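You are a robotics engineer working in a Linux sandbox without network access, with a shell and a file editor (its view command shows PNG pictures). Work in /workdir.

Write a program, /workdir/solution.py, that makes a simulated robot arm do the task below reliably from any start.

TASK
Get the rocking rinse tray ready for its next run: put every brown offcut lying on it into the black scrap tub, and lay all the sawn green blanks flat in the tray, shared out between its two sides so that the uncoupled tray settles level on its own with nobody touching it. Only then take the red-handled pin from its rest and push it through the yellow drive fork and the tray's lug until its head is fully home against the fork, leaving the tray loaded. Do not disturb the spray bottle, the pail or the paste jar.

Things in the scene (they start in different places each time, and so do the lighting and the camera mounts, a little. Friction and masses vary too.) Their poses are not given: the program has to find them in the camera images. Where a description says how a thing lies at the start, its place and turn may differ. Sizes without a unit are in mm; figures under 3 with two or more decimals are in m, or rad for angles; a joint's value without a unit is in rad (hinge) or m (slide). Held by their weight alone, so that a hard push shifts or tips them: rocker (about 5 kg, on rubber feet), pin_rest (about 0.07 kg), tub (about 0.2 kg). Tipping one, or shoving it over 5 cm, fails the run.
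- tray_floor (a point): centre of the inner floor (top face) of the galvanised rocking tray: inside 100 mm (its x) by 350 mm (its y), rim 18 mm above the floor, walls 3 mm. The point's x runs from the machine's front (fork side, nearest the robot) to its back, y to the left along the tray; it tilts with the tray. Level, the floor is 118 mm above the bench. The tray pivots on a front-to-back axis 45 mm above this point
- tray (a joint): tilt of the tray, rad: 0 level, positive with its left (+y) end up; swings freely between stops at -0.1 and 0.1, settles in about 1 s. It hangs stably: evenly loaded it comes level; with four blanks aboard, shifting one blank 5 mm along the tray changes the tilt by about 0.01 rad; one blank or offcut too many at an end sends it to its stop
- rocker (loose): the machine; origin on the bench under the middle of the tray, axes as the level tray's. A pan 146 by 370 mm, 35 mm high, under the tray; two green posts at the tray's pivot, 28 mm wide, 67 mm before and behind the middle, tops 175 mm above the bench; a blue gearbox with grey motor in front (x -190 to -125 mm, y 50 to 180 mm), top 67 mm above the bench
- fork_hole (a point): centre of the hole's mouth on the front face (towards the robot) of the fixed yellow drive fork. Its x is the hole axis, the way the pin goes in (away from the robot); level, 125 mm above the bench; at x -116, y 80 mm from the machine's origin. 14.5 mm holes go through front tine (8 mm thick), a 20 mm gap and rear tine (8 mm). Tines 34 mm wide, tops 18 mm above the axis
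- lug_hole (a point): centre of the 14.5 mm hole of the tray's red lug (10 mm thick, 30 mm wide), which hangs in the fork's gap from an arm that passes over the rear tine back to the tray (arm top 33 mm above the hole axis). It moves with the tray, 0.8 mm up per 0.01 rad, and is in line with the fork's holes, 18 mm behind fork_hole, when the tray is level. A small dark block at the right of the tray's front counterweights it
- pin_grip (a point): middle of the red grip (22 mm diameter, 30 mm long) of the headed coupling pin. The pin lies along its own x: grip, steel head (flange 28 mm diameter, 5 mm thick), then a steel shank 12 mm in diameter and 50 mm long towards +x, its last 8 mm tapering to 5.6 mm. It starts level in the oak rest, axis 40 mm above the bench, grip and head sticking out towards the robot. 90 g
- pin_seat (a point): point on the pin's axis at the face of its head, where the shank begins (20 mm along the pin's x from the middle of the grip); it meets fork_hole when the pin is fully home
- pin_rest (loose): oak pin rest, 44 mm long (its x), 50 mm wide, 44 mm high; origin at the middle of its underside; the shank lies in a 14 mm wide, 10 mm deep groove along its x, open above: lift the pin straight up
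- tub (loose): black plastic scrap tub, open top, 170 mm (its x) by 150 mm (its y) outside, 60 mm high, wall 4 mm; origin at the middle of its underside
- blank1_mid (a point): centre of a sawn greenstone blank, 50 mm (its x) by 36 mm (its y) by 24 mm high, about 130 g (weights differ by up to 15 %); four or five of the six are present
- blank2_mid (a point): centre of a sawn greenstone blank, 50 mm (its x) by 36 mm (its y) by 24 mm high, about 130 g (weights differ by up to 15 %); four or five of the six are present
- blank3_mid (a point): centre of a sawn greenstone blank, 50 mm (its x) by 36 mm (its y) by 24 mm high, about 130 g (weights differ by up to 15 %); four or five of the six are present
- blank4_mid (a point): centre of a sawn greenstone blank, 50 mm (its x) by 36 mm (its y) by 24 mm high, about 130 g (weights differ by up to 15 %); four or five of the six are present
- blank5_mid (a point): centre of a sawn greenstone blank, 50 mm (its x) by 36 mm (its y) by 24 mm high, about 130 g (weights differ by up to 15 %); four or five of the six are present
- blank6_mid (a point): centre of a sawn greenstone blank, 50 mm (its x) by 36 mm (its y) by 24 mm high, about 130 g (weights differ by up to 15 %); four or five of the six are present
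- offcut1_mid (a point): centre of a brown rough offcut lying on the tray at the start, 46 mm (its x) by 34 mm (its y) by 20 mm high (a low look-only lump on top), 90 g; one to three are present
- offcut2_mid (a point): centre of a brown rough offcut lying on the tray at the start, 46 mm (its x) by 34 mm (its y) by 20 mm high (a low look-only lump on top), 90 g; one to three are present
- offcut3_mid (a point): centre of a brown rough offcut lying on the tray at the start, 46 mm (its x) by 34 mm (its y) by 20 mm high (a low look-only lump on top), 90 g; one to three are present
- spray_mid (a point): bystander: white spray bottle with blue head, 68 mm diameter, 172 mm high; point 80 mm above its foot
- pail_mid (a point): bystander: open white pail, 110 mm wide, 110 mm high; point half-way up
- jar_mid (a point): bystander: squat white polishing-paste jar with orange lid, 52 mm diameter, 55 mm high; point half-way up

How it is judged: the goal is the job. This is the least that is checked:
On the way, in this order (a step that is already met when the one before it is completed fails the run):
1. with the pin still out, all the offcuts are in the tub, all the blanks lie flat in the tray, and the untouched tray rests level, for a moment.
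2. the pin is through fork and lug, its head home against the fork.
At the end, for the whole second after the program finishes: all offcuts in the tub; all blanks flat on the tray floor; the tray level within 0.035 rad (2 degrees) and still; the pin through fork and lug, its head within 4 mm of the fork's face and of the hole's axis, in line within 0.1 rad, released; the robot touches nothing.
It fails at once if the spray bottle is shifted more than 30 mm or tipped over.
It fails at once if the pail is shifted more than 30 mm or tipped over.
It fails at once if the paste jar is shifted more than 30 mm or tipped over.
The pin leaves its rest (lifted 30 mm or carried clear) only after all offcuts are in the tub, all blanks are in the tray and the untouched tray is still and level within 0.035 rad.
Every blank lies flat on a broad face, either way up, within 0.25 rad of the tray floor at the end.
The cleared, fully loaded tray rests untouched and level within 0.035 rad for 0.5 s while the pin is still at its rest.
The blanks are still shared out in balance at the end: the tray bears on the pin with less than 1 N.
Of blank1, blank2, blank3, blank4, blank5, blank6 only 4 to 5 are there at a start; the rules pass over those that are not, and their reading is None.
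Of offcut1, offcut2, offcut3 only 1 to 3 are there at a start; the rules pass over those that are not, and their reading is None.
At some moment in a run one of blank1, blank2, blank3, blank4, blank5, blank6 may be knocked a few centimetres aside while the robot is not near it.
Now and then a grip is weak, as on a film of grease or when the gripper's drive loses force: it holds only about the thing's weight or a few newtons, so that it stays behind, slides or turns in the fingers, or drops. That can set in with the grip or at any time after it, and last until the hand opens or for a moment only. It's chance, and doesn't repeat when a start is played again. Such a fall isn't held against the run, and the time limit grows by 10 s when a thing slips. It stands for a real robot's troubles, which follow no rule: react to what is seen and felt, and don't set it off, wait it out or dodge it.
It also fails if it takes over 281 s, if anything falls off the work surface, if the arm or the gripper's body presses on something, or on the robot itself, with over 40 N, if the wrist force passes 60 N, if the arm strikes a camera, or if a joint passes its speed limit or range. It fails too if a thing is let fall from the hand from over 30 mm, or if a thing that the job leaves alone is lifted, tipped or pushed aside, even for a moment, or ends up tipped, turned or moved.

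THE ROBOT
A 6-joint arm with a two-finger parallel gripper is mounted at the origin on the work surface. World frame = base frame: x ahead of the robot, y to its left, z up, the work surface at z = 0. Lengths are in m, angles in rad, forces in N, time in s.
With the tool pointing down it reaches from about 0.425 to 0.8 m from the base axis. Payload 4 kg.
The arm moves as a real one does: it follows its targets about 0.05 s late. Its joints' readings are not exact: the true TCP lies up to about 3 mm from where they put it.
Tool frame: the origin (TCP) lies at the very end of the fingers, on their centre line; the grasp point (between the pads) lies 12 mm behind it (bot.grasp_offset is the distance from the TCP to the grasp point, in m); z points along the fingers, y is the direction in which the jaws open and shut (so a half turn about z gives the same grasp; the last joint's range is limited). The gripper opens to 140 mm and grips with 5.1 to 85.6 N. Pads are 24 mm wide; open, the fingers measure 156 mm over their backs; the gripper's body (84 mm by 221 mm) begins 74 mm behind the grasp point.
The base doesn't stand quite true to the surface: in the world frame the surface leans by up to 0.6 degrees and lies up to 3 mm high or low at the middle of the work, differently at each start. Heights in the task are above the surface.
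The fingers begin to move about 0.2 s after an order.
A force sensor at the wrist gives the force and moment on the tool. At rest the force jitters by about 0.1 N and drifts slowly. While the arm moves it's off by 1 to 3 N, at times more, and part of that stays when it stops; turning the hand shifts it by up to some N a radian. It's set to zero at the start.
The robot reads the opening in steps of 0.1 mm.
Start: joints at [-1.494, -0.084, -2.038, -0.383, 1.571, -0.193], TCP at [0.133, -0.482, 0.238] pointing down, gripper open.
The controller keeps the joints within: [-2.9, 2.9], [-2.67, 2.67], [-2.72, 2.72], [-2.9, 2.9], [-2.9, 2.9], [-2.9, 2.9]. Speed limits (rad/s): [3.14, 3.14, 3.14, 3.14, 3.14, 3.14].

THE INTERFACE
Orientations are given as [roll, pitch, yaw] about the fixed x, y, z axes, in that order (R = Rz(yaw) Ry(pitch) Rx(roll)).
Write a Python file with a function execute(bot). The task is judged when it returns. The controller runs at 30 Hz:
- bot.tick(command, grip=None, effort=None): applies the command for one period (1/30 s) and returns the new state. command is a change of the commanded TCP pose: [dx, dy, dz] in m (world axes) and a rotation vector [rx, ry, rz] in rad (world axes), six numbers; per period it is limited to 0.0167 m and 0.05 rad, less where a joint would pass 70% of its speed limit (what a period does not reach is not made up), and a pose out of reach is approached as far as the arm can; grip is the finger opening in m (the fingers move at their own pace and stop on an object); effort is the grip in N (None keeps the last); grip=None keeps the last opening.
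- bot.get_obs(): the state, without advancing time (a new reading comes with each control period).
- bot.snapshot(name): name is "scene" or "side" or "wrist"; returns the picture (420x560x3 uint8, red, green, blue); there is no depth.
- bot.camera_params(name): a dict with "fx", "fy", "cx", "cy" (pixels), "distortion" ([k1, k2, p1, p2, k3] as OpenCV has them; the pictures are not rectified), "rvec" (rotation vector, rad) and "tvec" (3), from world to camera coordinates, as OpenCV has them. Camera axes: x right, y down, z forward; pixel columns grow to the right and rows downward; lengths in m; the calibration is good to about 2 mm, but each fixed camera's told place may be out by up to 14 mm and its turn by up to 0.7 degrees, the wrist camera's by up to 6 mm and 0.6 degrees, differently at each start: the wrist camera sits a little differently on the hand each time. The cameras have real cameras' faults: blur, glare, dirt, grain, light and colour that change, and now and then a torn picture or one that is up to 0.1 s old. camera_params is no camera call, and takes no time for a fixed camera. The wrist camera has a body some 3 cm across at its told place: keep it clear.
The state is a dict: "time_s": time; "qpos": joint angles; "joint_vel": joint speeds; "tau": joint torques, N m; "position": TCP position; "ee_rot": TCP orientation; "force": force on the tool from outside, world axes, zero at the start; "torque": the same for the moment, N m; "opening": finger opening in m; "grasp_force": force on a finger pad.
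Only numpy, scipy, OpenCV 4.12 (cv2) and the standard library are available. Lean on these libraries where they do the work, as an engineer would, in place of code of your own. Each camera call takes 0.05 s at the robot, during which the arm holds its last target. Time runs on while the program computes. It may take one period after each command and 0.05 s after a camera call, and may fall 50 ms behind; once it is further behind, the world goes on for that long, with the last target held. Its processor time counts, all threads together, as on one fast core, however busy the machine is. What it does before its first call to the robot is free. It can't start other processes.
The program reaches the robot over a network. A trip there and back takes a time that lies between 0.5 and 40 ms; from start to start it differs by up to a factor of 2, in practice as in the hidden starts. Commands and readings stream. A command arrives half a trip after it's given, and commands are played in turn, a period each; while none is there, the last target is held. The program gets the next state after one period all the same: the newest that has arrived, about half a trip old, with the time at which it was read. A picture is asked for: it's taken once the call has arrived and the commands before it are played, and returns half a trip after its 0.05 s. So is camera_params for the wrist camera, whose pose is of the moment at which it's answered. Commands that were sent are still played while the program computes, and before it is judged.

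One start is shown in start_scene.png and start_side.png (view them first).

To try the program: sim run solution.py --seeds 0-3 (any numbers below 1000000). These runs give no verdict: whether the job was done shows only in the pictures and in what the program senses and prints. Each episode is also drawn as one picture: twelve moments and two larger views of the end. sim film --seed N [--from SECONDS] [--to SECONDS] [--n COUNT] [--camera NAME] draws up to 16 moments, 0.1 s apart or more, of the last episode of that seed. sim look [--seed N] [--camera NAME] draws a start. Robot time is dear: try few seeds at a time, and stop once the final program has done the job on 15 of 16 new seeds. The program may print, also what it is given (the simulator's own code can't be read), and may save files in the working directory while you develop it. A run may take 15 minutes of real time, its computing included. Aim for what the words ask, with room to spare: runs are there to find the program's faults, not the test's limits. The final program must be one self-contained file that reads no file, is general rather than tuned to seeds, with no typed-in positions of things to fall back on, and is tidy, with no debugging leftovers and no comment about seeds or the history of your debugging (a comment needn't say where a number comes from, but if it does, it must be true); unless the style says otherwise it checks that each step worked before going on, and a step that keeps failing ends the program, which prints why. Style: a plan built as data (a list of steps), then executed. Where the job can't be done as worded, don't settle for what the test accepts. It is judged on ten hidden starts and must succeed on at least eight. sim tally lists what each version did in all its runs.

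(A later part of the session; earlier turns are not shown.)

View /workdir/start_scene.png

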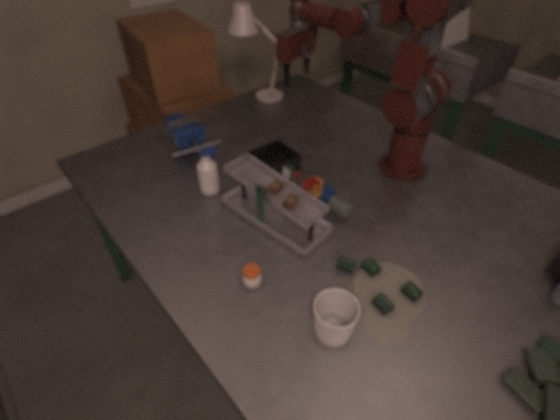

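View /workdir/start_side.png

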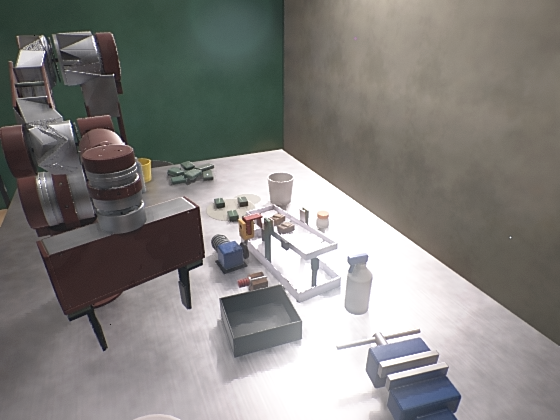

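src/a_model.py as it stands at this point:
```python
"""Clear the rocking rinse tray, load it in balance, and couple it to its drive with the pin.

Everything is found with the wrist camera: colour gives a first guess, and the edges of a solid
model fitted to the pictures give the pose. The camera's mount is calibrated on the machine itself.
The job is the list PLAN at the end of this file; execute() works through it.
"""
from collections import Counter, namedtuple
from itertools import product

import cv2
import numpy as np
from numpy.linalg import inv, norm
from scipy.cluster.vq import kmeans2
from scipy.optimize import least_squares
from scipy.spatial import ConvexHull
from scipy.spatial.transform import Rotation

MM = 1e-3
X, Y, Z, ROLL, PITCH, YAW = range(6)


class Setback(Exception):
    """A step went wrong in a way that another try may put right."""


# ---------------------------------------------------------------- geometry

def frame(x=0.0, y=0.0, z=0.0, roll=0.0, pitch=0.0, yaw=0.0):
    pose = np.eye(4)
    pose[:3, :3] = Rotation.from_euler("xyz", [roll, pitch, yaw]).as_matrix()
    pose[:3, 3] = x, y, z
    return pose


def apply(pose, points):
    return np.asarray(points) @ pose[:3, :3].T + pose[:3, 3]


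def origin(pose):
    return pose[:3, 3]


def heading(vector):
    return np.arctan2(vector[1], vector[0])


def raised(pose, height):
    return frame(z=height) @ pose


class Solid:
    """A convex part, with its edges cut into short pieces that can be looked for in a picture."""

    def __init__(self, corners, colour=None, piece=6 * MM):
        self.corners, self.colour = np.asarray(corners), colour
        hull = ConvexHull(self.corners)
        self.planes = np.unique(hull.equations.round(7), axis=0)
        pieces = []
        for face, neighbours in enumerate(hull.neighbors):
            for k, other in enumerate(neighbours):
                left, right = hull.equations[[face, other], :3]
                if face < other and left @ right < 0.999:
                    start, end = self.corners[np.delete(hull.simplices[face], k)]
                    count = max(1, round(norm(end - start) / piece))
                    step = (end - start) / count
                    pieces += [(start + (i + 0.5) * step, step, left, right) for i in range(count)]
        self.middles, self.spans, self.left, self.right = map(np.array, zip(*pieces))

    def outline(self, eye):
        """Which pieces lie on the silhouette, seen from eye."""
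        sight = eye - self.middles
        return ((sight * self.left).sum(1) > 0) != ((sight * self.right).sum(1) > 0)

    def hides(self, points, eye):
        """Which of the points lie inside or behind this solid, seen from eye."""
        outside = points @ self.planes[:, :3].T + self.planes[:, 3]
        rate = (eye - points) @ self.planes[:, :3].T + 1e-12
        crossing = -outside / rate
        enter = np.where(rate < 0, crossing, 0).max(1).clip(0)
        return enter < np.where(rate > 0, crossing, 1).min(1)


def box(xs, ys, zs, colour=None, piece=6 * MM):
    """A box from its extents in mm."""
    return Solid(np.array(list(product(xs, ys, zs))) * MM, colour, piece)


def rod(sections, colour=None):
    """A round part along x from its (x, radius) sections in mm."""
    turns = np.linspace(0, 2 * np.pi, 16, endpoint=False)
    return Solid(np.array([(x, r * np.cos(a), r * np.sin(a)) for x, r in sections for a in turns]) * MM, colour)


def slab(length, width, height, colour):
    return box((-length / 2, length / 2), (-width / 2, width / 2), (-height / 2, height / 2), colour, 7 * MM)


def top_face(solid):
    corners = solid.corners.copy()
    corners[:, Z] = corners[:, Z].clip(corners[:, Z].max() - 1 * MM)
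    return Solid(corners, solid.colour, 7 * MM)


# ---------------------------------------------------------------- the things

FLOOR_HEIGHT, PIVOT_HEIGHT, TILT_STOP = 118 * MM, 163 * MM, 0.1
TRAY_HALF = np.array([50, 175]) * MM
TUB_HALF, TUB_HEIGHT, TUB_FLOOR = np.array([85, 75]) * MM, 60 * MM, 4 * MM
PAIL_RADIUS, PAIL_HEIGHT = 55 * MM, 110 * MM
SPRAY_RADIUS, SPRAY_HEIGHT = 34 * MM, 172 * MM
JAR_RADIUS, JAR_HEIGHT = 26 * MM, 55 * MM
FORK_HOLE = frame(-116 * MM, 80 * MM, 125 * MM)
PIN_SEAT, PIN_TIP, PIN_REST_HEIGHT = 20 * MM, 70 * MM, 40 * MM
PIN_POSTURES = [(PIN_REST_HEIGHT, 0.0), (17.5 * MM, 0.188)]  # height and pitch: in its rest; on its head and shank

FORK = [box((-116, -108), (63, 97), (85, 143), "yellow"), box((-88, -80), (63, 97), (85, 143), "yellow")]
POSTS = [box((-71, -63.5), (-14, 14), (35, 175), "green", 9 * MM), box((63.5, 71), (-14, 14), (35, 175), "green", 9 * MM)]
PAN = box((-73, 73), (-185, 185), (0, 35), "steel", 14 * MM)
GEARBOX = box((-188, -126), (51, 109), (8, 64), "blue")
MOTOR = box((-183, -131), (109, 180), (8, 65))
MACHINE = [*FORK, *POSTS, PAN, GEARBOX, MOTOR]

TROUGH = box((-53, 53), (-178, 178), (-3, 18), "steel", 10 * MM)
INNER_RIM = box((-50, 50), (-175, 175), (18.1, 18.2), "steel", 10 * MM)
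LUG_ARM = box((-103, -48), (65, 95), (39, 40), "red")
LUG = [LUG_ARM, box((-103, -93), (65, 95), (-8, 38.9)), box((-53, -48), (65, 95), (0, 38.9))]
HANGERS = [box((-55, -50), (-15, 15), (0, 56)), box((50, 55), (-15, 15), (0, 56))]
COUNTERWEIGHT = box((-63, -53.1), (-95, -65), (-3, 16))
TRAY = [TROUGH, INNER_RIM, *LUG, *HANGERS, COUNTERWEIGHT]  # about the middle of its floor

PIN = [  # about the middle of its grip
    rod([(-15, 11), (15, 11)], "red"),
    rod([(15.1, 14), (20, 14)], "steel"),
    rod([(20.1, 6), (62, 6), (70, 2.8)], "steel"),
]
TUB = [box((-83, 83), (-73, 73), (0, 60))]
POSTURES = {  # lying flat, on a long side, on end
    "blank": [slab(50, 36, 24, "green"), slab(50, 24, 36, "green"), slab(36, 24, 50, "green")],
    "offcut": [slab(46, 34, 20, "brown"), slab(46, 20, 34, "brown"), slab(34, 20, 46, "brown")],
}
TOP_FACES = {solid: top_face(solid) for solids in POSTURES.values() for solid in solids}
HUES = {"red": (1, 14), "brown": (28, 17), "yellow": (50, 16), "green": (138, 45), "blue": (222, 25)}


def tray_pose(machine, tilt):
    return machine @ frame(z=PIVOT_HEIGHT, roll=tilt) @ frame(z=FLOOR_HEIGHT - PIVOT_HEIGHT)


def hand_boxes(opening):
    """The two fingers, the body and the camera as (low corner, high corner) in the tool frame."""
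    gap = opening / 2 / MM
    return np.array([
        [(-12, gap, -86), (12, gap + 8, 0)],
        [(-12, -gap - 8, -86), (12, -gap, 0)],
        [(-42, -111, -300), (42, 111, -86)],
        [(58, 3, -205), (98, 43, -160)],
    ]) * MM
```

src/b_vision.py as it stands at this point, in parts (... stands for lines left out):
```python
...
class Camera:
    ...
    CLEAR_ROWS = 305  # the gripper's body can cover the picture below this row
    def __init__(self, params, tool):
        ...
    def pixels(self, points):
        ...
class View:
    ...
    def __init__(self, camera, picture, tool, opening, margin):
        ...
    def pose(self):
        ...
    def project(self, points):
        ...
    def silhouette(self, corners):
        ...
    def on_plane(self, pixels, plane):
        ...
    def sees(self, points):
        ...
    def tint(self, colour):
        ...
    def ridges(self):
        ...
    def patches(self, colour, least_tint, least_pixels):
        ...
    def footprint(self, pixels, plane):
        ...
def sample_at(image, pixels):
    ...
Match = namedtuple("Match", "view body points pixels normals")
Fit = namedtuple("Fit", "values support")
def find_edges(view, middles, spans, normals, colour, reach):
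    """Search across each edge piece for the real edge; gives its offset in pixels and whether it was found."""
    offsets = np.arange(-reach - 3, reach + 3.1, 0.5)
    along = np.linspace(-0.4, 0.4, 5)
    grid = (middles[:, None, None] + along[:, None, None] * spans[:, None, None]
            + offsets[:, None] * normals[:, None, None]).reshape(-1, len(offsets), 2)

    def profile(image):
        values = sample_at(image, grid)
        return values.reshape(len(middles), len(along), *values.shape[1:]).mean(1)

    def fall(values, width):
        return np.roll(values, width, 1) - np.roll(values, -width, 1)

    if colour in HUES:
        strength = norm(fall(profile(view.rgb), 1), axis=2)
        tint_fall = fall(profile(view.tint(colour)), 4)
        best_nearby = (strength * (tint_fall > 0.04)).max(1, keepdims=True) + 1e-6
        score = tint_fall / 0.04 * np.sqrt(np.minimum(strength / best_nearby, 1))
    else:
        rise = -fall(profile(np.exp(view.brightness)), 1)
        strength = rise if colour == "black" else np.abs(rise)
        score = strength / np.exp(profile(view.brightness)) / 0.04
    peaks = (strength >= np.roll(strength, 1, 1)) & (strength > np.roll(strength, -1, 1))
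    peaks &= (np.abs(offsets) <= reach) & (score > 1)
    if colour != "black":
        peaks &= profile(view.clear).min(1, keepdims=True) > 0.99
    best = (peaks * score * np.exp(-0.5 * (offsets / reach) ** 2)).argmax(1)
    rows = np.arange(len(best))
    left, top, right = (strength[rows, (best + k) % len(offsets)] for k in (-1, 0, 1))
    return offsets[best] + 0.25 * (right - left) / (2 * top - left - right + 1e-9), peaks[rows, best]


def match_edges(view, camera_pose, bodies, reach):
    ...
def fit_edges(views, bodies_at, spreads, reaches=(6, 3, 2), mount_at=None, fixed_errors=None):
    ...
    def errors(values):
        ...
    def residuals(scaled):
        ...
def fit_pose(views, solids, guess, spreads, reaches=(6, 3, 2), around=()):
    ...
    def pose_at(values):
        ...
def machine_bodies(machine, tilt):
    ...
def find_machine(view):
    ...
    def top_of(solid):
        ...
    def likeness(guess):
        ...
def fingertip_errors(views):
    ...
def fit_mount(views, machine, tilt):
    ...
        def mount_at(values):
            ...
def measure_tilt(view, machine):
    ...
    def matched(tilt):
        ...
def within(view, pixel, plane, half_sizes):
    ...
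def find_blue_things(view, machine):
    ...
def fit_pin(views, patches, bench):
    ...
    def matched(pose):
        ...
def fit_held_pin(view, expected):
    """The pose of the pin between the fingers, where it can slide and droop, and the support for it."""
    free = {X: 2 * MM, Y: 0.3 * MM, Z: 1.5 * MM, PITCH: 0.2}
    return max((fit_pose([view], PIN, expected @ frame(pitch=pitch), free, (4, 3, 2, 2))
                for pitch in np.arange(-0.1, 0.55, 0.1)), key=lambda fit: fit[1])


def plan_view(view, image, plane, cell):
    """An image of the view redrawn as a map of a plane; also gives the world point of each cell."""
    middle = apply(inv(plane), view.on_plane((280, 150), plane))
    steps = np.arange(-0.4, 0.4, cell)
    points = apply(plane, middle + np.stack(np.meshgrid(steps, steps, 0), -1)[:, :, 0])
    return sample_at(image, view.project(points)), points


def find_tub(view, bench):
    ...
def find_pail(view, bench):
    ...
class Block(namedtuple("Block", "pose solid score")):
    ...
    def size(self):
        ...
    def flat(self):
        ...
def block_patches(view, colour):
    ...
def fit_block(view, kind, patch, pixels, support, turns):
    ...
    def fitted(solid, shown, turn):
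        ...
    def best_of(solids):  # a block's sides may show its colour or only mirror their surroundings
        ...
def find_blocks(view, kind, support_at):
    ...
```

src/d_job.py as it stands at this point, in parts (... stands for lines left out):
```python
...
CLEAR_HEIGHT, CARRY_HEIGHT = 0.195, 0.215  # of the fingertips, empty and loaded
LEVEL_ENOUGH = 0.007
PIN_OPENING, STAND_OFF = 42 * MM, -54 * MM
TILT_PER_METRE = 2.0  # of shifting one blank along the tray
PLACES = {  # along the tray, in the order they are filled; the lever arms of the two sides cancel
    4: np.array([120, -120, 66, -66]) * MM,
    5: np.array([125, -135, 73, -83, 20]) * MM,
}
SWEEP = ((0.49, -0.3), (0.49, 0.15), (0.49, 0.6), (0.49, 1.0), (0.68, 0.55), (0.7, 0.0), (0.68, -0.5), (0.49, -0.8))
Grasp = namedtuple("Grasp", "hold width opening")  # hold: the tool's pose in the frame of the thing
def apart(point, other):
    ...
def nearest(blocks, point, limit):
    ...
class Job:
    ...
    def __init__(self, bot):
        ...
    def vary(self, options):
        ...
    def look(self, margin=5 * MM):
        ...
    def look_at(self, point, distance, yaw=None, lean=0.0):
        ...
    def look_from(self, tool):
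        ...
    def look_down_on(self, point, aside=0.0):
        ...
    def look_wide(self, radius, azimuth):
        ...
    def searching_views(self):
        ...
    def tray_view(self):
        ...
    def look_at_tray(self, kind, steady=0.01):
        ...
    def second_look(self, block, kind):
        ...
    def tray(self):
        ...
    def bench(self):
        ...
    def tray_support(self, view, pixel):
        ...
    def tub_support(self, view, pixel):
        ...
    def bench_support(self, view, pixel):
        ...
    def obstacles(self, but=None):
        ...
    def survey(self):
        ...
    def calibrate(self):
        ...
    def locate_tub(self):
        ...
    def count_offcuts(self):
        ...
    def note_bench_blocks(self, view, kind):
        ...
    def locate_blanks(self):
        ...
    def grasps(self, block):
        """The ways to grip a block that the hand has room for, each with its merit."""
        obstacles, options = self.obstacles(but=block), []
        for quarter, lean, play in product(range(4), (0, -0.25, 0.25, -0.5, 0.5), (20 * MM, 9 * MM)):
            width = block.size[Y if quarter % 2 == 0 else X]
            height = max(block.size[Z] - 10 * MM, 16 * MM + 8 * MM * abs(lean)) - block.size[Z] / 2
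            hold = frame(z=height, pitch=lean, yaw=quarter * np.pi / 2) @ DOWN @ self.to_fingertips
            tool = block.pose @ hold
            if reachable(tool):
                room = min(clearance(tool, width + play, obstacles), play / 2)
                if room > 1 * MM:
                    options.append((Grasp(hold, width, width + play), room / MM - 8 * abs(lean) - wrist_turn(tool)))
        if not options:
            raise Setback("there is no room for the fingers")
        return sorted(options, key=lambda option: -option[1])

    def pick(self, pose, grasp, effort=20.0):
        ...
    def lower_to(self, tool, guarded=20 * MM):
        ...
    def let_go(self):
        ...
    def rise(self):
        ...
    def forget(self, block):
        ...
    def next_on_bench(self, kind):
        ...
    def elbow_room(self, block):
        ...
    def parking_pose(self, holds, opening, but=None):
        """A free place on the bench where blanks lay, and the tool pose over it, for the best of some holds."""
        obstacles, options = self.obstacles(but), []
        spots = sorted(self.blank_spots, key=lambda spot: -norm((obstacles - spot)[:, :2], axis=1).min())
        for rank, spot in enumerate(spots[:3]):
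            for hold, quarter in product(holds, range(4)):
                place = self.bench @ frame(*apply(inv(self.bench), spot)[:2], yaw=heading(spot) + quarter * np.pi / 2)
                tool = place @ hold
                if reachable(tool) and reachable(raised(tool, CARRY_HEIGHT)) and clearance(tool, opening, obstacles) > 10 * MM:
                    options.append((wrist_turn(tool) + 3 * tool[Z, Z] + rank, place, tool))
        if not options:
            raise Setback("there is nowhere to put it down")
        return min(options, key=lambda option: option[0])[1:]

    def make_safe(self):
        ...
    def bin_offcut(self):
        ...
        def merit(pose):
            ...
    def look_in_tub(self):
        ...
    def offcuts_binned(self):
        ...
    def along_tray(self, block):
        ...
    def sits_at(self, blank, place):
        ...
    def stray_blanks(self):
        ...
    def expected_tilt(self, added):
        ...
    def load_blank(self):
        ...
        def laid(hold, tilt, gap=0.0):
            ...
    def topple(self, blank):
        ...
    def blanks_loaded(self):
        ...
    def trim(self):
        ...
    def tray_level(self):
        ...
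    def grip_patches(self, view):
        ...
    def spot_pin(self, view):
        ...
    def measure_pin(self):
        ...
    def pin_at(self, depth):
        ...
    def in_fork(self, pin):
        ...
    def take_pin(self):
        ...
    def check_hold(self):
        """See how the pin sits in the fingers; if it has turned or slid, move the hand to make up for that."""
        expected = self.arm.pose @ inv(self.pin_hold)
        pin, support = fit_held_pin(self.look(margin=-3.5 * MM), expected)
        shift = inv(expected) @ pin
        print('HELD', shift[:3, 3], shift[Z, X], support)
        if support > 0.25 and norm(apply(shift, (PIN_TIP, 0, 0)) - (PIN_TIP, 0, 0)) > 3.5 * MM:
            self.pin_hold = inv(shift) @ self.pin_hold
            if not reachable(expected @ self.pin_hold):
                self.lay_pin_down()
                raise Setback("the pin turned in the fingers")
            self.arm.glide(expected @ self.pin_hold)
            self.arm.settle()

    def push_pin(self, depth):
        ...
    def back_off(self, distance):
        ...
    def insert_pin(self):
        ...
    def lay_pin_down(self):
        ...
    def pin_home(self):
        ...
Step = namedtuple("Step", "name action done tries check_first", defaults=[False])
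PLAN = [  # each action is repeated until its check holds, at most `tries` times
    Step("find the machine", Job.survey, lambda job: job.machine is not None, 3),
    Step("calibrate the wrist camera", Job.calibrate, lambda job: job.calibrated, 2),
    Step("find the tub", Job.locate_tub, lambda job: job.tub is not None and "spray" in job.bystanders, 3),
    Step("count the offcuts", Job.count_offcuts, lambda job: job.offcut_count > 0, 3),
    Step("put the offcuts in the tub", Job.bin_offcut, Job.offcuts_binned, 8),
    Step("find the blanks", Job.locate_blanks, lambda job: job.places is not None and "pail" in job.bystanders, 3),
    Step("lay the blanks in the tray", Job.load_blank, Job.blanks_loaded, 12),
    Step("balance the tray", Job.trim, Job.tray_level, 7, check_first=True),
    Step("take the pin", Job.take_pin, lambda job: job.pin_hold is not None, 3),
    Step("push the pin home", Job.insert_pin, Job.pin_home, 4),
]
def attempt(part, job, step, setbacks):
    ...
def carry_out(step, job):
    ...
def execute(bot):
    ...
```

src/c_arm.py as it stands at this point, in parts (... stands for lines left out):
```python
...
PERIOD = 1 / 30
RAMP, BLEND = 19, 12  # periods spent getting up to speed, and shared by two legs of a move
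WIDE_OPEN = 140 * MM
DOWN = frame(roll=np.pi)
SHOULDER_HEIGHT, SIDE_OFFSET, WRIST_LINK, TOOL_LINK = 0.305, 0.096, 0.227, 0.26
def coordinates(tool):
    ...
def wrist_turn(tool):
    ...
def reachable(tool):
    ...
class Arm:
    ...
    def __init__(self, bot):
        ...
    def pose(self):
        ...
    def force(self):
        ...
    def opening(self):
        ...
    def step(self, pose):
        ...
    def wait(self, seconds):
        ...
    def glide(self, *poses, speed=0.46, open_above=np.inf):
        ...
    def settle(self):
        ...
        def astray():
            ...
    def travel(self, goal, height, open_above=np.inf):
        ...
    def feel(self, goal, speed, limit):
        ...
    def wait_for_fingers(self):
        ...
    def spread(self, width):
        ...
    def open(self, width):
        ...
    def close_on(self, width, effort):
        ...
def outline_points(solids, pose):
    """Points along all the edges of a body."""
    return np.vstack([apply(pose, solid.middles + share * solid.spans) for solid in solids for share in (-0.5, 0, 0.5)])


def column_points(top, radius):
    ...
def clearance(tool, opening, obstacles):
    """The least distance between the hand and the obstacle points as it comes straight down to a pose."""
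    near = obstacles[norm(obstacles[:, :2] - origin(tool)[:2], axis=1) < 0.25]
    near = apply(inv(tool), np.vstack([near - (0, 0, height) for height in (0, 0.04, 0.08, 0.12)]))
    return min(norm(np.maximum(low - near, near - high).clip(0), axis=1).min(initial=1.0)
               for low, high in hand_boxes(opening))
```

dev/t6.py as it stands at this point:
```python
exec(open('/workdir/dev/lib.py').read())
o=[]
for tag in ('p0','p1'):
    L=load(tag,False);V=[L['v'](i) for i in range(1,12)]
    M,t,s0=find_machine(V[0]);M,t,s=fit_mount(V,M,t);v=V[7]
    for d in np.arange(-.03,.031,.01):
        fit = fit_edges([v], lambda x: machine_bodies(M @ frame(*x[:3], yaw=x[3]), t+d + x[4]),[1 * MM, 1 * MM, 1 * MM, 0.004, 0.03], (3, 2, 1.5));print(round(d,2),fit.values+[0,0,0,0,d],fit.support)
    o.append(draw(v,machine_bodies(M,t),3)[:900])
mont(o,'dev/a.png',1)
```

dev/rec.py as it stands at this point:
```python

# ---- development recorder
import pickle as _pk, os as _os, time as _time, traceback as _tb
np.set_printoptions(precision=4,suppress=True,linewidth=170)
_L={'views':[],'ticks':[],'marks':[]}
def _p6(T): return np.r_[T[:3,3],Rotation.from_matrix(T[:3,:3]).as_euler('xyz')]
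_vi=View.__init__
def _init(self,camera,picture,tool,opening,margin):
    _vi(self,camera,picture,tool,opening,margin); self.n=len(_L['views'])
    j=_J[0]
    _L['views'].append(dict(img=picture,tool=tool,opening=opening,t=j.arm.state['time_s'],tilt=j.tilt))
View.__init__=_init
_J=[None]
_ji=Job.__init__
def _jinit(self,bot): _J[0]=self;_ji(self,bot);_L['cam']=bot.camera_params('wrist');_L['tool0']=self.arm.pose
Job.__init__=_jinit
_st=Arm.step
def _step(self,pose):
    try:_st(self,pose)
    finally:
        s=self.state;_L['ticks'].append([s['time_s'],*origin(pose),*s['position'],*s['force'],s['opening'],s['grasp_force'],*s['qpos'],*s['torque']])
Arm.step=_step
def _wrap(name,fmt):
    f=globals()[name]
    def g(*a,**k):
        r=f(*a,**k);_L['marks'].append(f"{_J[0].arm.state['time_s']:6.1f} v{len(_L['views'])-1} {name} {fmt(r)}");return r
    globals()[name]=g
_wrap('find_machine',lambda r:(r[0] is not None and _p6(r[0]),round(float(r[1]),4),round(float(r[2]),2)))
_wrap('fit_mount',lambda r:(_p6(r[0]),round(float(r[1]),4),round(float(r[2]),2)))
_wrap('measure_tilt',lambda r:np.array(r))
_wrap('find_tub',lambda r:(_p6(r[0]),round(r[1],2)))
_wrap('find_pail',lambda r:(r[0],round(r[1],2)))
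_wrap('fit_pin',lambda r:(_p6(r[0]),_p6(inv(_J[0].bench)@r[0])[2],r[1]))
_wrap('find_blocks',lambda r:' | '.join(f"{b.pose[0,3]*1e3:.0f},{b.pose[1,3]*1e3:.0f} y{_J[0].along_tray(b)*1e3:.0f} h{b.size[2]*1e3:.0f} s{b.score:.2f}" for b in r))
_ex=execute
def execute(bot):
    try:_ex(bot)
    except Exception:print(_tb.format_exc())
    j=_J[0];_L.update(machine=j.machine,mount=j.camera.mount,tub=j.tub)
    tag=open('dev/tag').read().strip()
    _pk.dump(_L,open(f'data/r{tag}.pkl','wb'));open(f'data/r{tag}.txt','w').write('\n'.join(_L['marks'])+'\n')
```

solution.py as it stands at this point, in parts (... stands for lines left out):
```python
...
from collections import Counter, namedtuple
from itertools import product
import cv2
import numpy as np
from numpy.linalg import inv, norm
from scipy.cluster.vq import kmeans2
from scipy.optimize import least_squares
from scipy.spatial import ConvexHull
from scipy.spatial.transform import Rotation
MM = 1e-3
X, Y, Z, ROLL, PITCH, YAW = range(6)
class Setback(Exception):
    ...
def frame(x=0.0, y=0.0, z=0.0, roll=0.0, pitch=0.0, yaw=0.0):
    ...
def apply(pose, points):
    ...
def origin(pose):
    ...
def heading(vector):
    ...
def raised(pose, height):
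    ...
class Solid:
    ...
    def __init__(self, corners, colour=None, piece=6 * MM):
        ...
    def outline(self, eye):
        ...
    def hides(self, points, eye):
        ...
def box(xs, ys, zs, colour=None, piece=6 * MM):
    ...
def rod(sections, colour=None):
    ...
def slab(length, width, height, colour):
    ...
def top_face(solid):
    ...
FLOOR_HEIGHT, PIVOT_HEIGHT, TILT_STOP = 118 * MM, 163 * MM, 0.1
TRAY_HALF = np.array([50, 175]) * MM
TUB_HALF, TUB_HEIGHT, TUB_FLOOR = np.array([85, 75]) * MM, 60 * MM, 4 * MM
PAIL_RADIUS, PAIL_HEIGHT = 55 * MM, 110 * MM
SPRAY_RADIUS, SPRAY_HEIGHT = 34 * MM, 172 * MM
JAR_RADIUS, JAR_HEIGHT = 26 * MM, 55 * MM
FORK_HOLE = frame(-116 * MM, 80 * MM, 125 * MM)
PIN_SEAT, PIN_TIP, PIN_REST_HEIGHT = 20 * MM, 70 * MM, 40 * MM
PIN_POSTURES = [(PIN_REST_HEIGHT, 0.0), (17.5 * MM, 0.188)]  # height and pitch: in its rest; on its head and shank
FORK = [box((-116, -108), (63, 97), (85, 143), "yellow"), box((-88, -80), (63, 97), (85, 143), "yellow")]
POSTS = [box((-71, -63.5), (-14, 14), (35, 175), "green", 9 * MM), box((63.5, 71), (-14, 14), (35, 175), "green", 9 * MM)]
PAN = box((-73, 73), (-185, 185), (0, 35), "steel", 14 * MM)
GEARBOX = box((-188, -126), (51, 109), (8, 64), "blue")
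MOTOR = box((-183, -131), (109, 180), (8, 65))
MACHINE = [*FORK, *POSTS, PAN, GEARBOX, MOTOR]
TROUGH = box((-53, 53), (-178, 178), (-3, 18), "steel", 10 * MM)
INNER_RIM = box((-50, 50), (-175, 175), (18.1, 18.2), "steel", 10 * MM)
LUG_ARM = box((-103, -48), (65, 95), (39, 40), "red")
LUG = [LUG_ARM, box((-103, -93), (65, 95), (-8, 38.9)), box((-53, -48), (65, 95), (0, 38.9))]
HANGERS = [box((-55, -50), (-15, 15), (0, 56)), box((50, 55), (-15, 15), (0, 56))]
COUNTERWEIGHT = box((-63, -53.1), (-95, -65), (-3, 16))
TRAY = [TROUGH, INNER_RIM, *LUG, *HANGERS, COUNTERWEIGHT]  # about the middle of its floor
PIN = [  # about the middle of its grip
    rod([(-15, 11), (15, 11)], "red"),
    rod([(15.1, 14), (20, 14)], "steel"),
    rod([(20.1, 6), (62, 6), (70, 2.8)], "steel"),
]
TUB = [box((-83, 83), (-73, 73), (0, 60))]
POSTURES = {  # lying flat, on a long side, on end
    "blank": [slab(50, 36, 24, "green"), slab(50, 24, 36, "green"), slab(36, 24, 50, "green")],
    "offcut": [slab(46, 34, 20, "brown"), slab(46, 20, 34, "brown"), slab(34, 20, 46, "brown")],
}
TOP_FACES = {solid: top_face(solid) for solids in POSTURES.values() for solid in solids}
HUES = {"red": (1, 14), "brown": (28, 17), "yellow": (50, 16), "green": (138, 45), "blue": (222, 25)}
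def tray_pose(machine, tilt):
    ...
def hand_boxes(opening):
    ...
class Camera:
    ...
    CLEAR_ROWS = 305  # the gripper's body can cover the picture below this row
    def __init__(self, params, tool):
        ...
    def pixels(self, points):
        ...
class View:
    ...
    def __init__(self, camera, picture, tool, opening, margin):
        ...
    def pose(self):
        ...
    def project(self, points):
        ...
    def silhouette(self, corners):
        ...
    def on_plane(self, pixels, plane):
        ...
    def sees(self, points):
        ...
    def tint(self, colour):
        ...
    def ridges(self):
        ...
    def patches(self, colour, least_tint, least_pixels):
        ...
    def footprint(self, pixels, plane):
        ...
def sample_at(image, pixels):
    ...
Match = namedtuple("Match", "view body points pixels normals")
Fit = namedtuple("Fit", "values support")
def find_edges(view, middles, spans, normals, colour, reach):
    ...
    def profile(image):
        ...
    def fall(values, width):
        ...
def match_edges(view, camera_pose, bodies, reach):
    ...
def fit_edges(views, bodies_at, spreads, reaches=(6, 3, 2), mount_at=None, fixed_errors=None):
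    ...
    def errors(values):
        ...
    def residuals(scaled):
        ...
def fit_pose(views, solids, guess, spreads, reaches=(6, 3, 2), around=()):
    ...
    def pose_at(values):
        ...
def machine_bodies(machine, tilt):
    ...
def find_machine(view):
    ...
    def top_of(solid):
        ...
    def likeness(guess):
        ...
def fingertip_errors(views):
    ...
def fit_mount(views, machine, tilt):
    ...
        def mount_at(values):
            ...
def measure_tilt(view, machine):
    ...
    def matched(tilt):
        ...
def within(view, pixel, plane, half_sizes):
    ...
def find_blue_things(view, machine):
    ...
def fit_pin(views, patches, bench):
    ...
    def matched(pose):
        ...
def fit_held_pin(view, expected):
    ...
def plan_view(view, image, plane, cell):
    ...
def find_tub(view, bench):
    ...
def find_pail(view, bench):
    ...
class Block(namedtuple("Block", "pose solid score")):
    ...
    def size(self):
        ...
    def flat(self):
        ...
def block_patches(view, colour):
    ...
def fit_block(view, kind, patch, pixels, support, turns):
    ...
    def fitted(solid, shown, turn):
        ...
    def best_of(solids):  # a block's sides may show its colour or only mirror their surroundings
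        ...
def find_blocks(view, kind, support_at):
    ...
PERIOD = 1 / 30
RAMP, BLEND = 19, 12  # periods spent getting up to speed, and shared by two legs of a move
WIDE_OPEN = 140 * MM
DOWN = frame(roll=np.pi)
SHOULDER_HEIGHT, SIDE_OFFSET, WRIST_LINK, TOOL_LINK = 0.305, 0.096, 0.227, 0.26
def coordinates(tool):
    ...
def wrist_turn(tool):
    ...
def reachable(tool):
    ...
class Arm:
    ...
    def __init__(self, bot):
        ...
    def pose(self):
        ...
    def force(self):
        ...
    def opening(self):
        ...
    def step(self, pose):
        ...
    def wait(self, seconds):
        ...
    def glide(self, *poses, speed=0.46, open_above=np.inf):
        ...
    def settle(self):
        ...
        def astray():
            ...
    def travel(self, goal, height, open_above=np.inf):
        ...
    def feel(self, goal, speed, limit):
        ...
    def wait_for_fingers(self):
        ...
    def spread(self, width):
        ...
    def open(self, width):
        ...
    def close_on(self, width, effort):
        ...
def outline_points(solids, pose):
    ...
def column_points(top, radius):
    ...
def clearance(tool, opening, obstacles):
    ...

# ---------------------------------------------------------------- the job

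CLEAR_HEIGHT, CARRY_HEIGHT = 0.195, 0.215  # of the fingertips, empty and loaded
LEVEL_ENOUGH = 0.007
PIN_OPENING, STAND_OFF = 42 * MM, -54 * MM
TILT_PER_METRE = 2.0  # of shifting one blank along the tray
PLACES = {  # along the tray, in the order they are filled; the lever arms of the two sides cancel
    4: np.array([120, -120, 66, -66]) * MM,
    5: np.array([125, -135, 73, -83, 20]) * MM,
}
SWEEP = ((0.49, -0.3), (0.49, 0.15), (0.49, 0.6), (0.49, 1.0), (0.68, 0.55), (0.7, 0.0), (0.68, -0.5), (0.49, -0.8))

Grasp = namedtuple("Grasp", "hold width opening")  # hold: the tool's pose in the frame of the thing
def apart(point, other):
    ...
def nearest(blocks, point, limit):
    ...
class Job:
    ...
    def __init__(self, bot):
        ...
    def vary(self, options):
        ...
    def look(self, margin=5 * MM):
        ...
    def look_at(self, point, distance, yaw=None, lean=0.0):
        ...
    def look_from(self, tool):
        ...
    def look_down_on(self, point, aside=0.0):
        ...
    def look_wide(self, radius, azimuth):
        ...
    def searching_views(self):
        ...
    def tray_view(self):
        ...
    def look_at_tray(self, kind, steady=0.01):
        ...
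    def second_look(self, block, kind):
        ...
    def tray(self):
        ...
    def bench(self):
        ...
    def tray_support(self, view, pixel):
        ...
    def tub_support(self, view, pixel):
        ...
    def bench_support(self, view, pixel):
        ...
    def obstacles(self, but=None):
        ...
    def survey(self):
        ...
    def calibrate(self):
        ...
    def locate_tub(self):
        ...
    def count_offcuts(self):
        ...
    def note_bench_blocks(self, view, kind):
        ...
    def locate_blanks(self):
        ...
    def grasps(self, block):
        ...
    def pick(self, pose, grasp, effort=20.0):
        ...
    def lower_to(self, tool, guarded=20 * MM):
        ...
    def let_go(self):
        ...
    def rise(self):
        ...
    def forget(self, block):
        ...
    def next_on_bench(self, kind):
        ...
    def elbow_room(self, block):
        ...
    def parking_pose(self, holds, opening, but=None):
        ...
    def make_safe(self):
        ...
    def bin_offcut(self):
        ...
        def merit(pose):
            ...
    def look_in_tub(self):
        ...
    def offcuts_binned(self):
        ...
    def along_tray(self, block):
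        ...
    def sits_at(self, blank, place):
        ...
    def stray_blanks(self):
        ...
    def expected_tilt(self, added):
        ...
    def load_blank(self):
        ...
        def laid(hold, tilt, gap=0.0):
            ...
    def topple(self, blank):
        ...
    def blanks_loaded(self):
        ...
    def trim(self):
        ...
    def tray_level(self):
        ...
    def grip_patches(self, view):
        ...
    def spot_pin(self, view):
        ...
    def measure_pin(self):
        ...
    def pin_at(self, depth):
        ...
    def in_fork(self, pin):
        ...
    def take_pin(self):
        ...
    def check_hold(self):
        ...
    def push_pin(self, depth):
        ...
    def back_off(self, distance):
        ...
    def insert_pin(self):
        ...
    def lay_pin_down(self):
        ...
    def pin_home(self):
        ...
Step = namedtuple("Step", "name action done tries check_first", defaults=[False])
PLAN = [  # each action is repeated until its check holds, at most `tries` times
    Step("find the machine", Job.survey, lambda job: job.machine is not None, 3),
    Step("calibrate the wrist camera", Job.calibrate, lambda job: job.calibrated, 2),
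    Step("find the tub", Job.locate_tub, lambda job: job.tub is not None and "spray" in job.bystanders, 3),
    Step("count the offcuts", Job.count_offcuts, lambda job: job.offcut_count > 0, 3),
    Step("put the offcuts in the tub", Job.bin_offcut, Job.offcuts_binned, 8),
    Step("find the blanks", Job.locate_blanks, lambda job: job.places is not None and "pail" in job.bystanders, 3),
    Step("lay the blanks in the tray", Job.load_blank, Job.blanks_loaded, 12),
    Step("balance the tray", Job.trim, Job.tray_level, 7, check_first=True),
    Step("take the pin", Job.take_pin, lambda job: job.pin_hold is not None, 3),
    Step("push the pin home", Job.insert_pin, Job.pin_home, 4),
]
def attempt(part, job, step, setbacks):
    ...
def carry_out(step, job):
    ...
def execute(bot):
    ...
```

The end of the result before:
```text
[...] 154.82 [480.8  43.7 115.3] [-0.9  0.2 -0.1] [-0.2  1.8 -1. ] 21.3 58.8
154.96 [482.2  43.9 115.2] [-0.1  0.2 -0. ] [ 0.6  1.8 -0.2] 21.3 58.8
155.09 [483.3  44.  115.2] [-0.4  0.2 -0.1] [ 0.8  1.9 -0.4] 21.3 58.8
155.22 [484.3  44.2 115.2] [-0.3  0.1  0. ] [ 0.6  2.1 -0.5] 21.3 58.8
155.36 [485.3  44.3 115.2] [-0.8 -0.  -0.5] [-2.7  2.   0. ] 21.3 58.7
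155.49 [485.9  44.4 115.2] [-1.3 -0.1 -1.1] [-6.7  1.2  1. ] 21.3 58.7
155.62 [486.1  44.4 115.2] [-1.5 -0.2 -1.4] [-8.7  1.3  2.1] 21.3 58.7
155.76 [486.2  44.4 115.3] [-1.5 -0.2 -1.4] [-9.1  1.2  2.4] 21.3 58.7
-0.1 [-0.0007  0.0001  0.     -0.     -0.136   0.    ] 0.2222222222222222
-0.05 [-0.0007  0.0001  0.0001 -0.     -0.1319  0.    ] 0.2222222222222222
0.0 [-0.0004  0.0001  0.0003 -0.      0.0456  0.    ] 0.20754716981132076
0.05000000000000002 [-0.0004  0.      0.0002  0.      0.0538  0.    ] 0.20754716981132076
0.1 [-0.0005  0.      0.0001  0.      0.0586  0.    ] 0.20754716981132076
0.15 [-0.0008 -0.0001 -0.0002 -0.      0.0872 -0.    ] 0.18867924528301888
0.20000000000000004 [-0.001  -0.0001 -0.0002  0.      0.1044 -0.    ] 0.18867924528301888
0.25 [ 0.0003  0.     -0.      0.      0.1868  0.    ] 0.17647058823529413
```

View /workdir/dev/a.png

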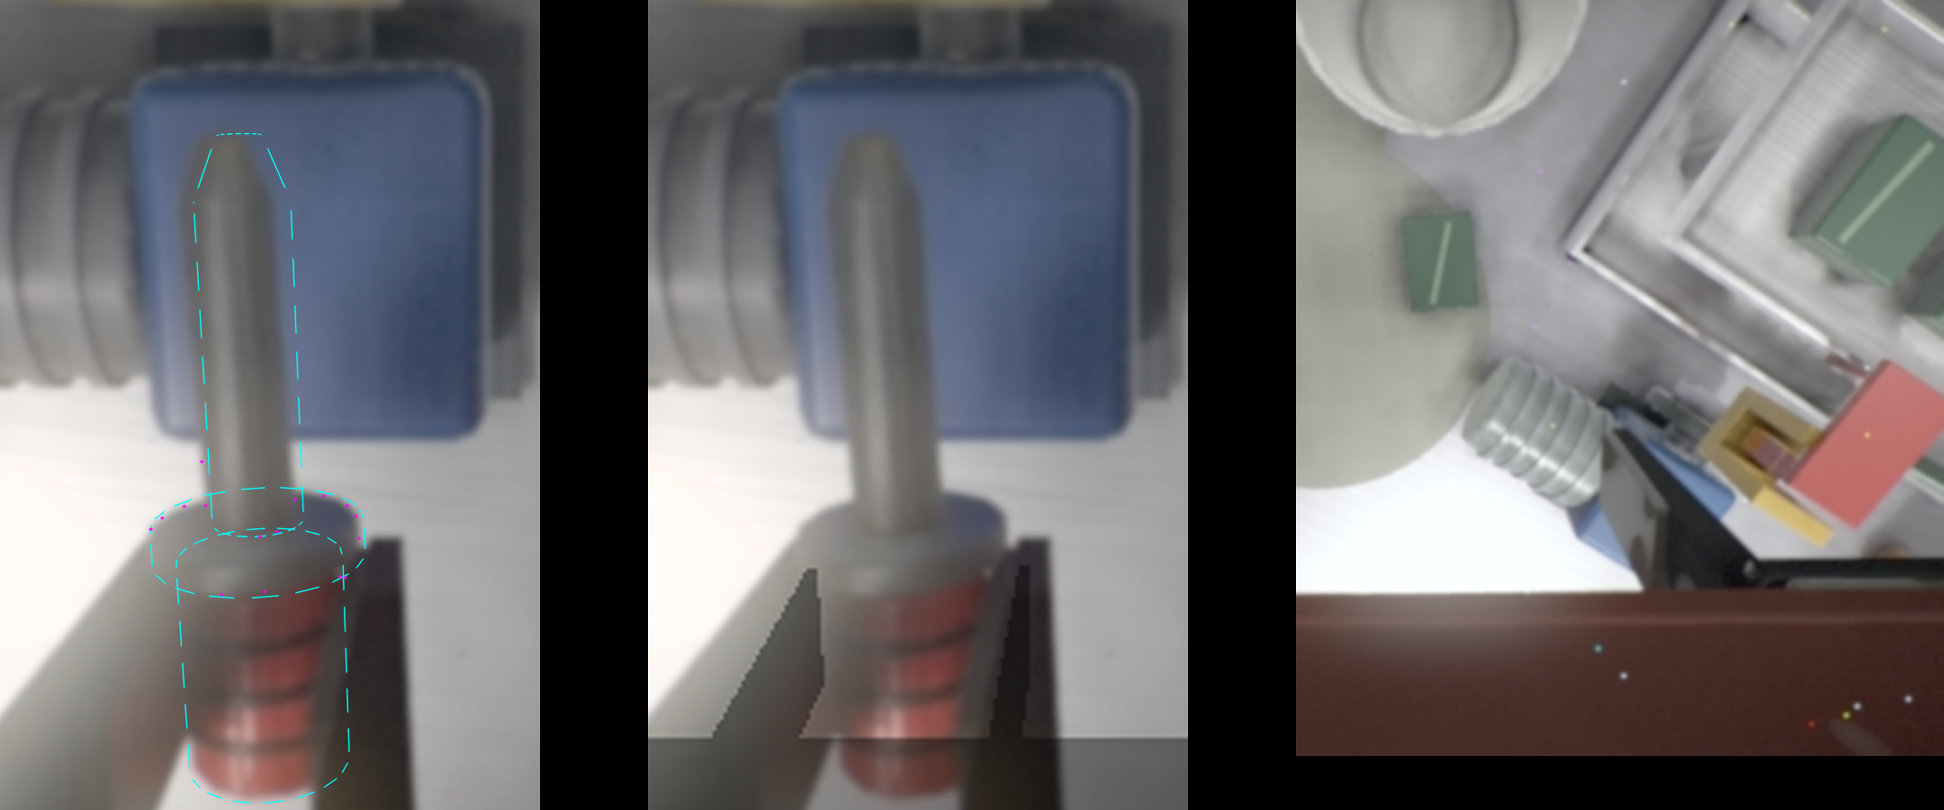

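```bash
cd /workdir; python3 - <<'E'
exec(open('dev/ed.py').read())
with F('a_model.py') as f:
    f.r("The two fingers, the body and","The two fingers, their slides, the body and")
    f.r("        [(-42, -111, -300), (42, 111, -86)],\n","        [(-24, -gap - 45, -120), (24, gap + 45, -83)],\n        [(-45, -114, -300), (45, 114, -118)],\n")
with F('b_vision.py') as f:
    f.between("        rise = -fall(profile(np.exp","    peaks = (",'''        colours = profile(view.rgb)
        rise = -fall(colours, 1)
        strength = rise.mean(2) if colour == "black" else np.sqrt(rise.mean(2) ** 2 + 3 * rise.var(2))
        score = strength / (colours.mean(2) + 10) / 0.04
''')
    f.between("    free = {X: 2 * MM, Y: 0.3","def plan_view",'''    free, reaches = {X: 2 * MM, Y: 0.7 * MM, YAW: 0.03}, (4, 4, 3, 2)
    level = fit_pose([view], PIN, expected, free, reaches)
    drooping = max((fit_pose([view], PIN, expected @ frame(pitch=pitch), {**free, Z: 1 * MM, PITCH: 0.2}, reaches)
                    for pitch in (0.1, 0.2, 0.3, 0.4, 0.5)), key=lambda fit: fit[1])
    droop = -(inv(expected) @ drooping[0])[Z, X]
    return drooping if droop > 0.08 and drooping[1] > 1.2 * level[1] else level


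''')
with F('d_job.py') as f:
    f.r("support > 0.25 and norm(apply(shift, (PIN_TIP, 0, 0)) - (PIN_TIP, 0, 0)) > 3.5 * MM","support > 0.25 and norm(apply(shift, (PIN_TIP, 0, 0))[1:]) > 1 * MM")
    f.between("        for quarter, lean, play in","        if not options:",'''        for quarter, lean, height in product(range(4), (0, -0.25, 0.25, -0.5, 0.5, -0.7, 0.7), (0, 6 * MM)):
            width = block.size[Y if quarter % 2 == 0 else X]
            lowest = max(block.size[Z] - 10 * MM, 16 * MM + 7 * MM * abs(lean)) - block.size[Z] / 2
            hold = frame(z=lowest + height, pitch=lean, yaw=quarter * np.pi / 2) @ DOWN @ self.to_fingertips
            tool = block.pose @ hold
            if not reachable(tool):
                continue
            for play in (20 * MM, 9 * MM):
                room = min(clearance(tool, width + play, obstacles), play / 2)
                if room > 1 * MM:
                    merit = (room - height / 2) / MM - 8 * abs(lean) - wrist_turn(tool)
                    options.append((Grasp(hold, width, width + play), merit))
                if room > 4.5 * MM:
                    break
''')
with F('c_arm.py') as f:
    f.s=f.s[:f.s.index("    near = obstacles[norm")]+'''    near = obstacles[norm(obstacles[:, :2] - apply(tool, (0, 0, -0.1))[:2], axis=1) < 0.17]
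    near = np.vstack([near - (0, 0, height) for height in (0, 0.04, 0.08, 0.12)])
    near = apply(inv(tool), near[near[:, Z] > tool[Z, 3] - 0.02])
    return min(norm(np.maximum(low - near, near - high).clip(0), axis=1).min(initial=0.05)
               for low, high in hand_boxes(opening))


'''
    f.r("for share in (-0.5, 0, 0.5)","for share in (-0.3, 0.3)")
E
cat >> dev/lib.py <<'E'
def fakejob(L):
    class B:
        grasp_offset=.0115
        def get_obs(s): return dict(position=origin(L['tool0']),ee_rot=p6(L['tool0'])[3:],opening=.14,time_s=0)
        def camera_params(s,n): return L['cam']
    j=Job(B());j.camera=L['camera'];j.machine=L['machine'];j.tub=L['tub'];return j
E
python3 - <<'E'
exec(open('/workdir/dev/lib.py').read())
hold=frame(x=1.5*MM)@DOWN@frame(z=.0115)
for s,i in ((0,38),(0,42),(0,46),(0,50),(1,40)):
    L=load(s);v=L['v'](i,-.0035);g=v.tool@inv(hold);p,s=fit_held_pin(v,g);print(p6(inv(g)@p),s,fit_pose([v], PIN, g,{X: 2 * MM, Y: 0.7 * MM, YAW: 0.03}, (4, 4, 3, 2))[1])
print([measure_tilt(L['v'](i),L['machine']) for i in (7,16,21,37)])
L=load(4);j=fakejob(L);j.bystanders['pail']=column_points(np.array([0.6807, 0.3277, 0.1142]),.06)
for tilt in (-.1,0):
  j.tilt=tilt
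  for yaw in np.arange(0.58,3.7,.3):
    b=Block(frame(.584,.28,.016,yaw=yaw),POSTURES['blank'][0],1);t=time.time()
    try: g,m=j.grasps(b)[0];print(tilt,round(yaw,2),round(m,1),g.opening,p6(g.hold@DOWN)[[2,4]],round(time.time()-t,2))
    except Setback: print(tilt,yaw,'none')
E
```

```text
[-0.0004 -0.0001 -0.0004  0.0004  0.2717  0.0037] 0.5686274509803921 0.2830188679245283
[-0.0014 -0.      0.0002  0.0023  0.1803  0.0114] 0.6037735849056604 0.2641509433962264
[-0.0015  0.0002  0.0002  0.0019  0.1701  0.0189] 0.5660377358490566 0.2830188679245283
[-0.0014  0.0002  0.0003  0.0031  0.1754  0.0154] 0.5849056603773585 0.2830188679245283
[-0.0004  0.0002 -0.      0.      0.      0.0293] 0.49056603773584906 0.49056603773584906
[(np.float64(0.0530562767728941), np.float64(0.6267605633802817)), (np.float64(0.00036450957441224016), np.float64(0.6853146853146853)), (np.float64(-0.10948455237684052), np.float64(0.6877192982456141)), (np.float64(-0.0007584311880724244), np.float64(0.6989247311827957))]
-0.1 0.58 2.5 0.05600000000000001 [-0.0015  0.    ] 0.09
-0.1 0.88 2.6 0.05600000000000001 [-0.0015  0.    ] 0.09
-0.1 1.18 3.7 0.07 [-0.0054 -0.25  ] 0.08
-0.1 1.48 7.7 0.07 [-0.0075  0.    ] 0.07
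-0.1 1.78 8.0 0.07 [-0.0054 -0.25  ] 0.07
-0.1 2.08 2.6 0.07 [-0.0015  0.    ] 0.08
-0.1 2.38 2.3 0.05600000000000001 [ 0.0001 -0.7   ] 0.11
-0.1 2.68 4.2 0.05600000000000001 [-0.0026 -0.5   ] 0.11
-0.1 2.98 7.6 0.05600000000000001 [-0.0054 -0.25  ] 0.08
-0.1 3.28 7.9 0.05600000000000001 [-0.0054 -0.25  ] 0.09
-0.1 3.58 2.9 0.05600000000000001 [-0.0015  0.    ] 0.09
0 0.58 none
0 0.88 -2.0 0.059000000000000004 [ 0.0001 -0.7   ] 0.1
0 1.18 3.7 0.07 [-0.0054 -0.25  ] 0.09
0 1.48 7.7 0.07 [-0.0075  0.    ] 0.07
0 1.78 5.6 0.07 [-0.0054 -0.25  ] 0.09
0 2.0799999999999996 none
0 2.38 2.3 0.05600000000000001 [ 0.0001 -0.7   ] 0.09
0 2.68 4.2 0.05600000000000001 [-0.0026 -0.5   ] 0.09
0 2.98 7.6 0.05600000000000001 [-0.0054 -0.25  ] 0.09
0 3.28 7.9 0.05600000000000001 [-0.0054 -0.25  ] 0.09
0 3.579999999999999 none
```

```bash
cd /workdir; python3 - <<'E'
exec(open('dev/ed.py').read())
with F('d_job.py') as f:
    f.between("PLACES = {","SWEEP =",'''# Where the blanks go along the tray: the lever arms of the two sides cancel. The left side is filled
# first, which keeps that end down on its stop and out of the hand's way over the remaining blanks.
PLACES = {4: np.array([120, 66, -66, -120]) * MM, 5: np.array([125, 73, 20, -83, -135]) * MM}
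''')
E
sed -i "s/tag=open('dev\/tag').read().strip()/tag=_TAG/" dev/rec.py
cat > dev/go.sh <<'E'
cd /workdir; cat src/*.py > solution.py
for s in "$@"; do (cat solution.py $EXTRA dev/rec.py; echo "_TAG='$s'") > dev/run$s.py; sim run dev/run$s.py --seeds $s > data/o$s.txt 2>&1 & done; wait
for s in "$@"; do grep -v '^1 run' data/o$s.txt | grep -v -E 'find the (machine|tub): done|calibrate.*done|count the.*done|printed:'; done
E
time bash dev/go.sh 4 5 6
```

```text
seed 4: ran (162.67 s, 4.32 s of it while the program computed)
  peaks (forces smoothed over 0.04 s; joint_speed as a share of its limit): {'wrist_N': 9.1, 'joint_speed': 0.54}
     42.3 s  put the offcuts in the tub: done
     45.6 s  find the blanks: done
     52.4 s  lay the blanks in the tray: it slipped out of the fingers
    103.3 s  lay the blanks in the tray: the fingers met something on the way down
    111.1 s  lay the blanks in the tray: the fingers met something on the way down
    118.8 s  lay the blanks in the tray: the fingers met something on the way down
    126.6 s  lay the blanks in the tray: the fingers met something on the way down
    134.5 s  lay the blanks in the tray: the fingers met something on the way down
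    142.4 s  lay the blanks in the tray: the fingers met something on the way down
    150.2 s  lay the blanks in the tray: the fingers met something on the way down
    158.0 s  lay the blanks in the tray: the fingers met something on the way down
    Stopped: could not lay the blanks in the tray: the fingers met something on the way down.
seed 4 drawn, picture: /workdir/pics/film_16_4.png
seed 5: ran (159.22 s, 3.77 s of it while the program computed)
  peaks (forces smoothed over 0.04 s; joint_speed as a share of its limit): {'wrist_N': 12.87, 'joint_speed': 0.61}
     54.7 s  put the offcuts in the tub: done
     57.9 s  find the blanks: done
    127.7 s  lay the blanks in the tray: done
    137.3 s  balance the tray: done
    145.7 s  take the pin: done
    HELD [ 0.0003 -0.0003 -0.0001] -0.16096572830247904 0.5576923076923077
    INS -0.0005126944591686243 True [-0.0005  0.0002 -0.0002]
    HOME [-0.0011 -0.0006  0.    ] 0.5
    157.8 s  push the pin home: done
seed 5 drawn, picture: /workdir/pics/film_15_5.png
seed 6: ran (115.22 s, 3.98 s of it while the program computed)
  peaks (forces smoothed over 0.04 s; joint_speed as a share of its limit): {'wrist_N': 3.64, 'joint_speed': 0.49}
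     28.3 s  put the offcuts in the tub: done
     34.8 s  find the blanks: done
     76.9 s  lay the blanks in the tray: there is no room for the fingers
     81.1 s  lay the blanks in the tray: there is no room for the fingers
     85.4 s  lay the blanks in the tray: there is no room for the fingers
     89.7 s  lay the blanks in the tray: there is no room for the fingers
     94.0 s  lay the blanks in the tray: there is no room for the fingers
     98.4 s  lay the blanks in the tray: there is no room for the fingers
    102.7 s  lay the blanks in the tray: there is no room for the fingers
    107.0 s  lay the blanks in the tray: there is no room for the fingers
    111.3 s  lay the blanks in the tray: there is no room for the fingers
    Stopped: could not lay the blanks in the tray: there is no room for the fingers.
seed 6 drawn, picture: /workdir/pics/film_14_6.png

real	4m6.992s
user	0m0.139s
sys	0m0.047s
```

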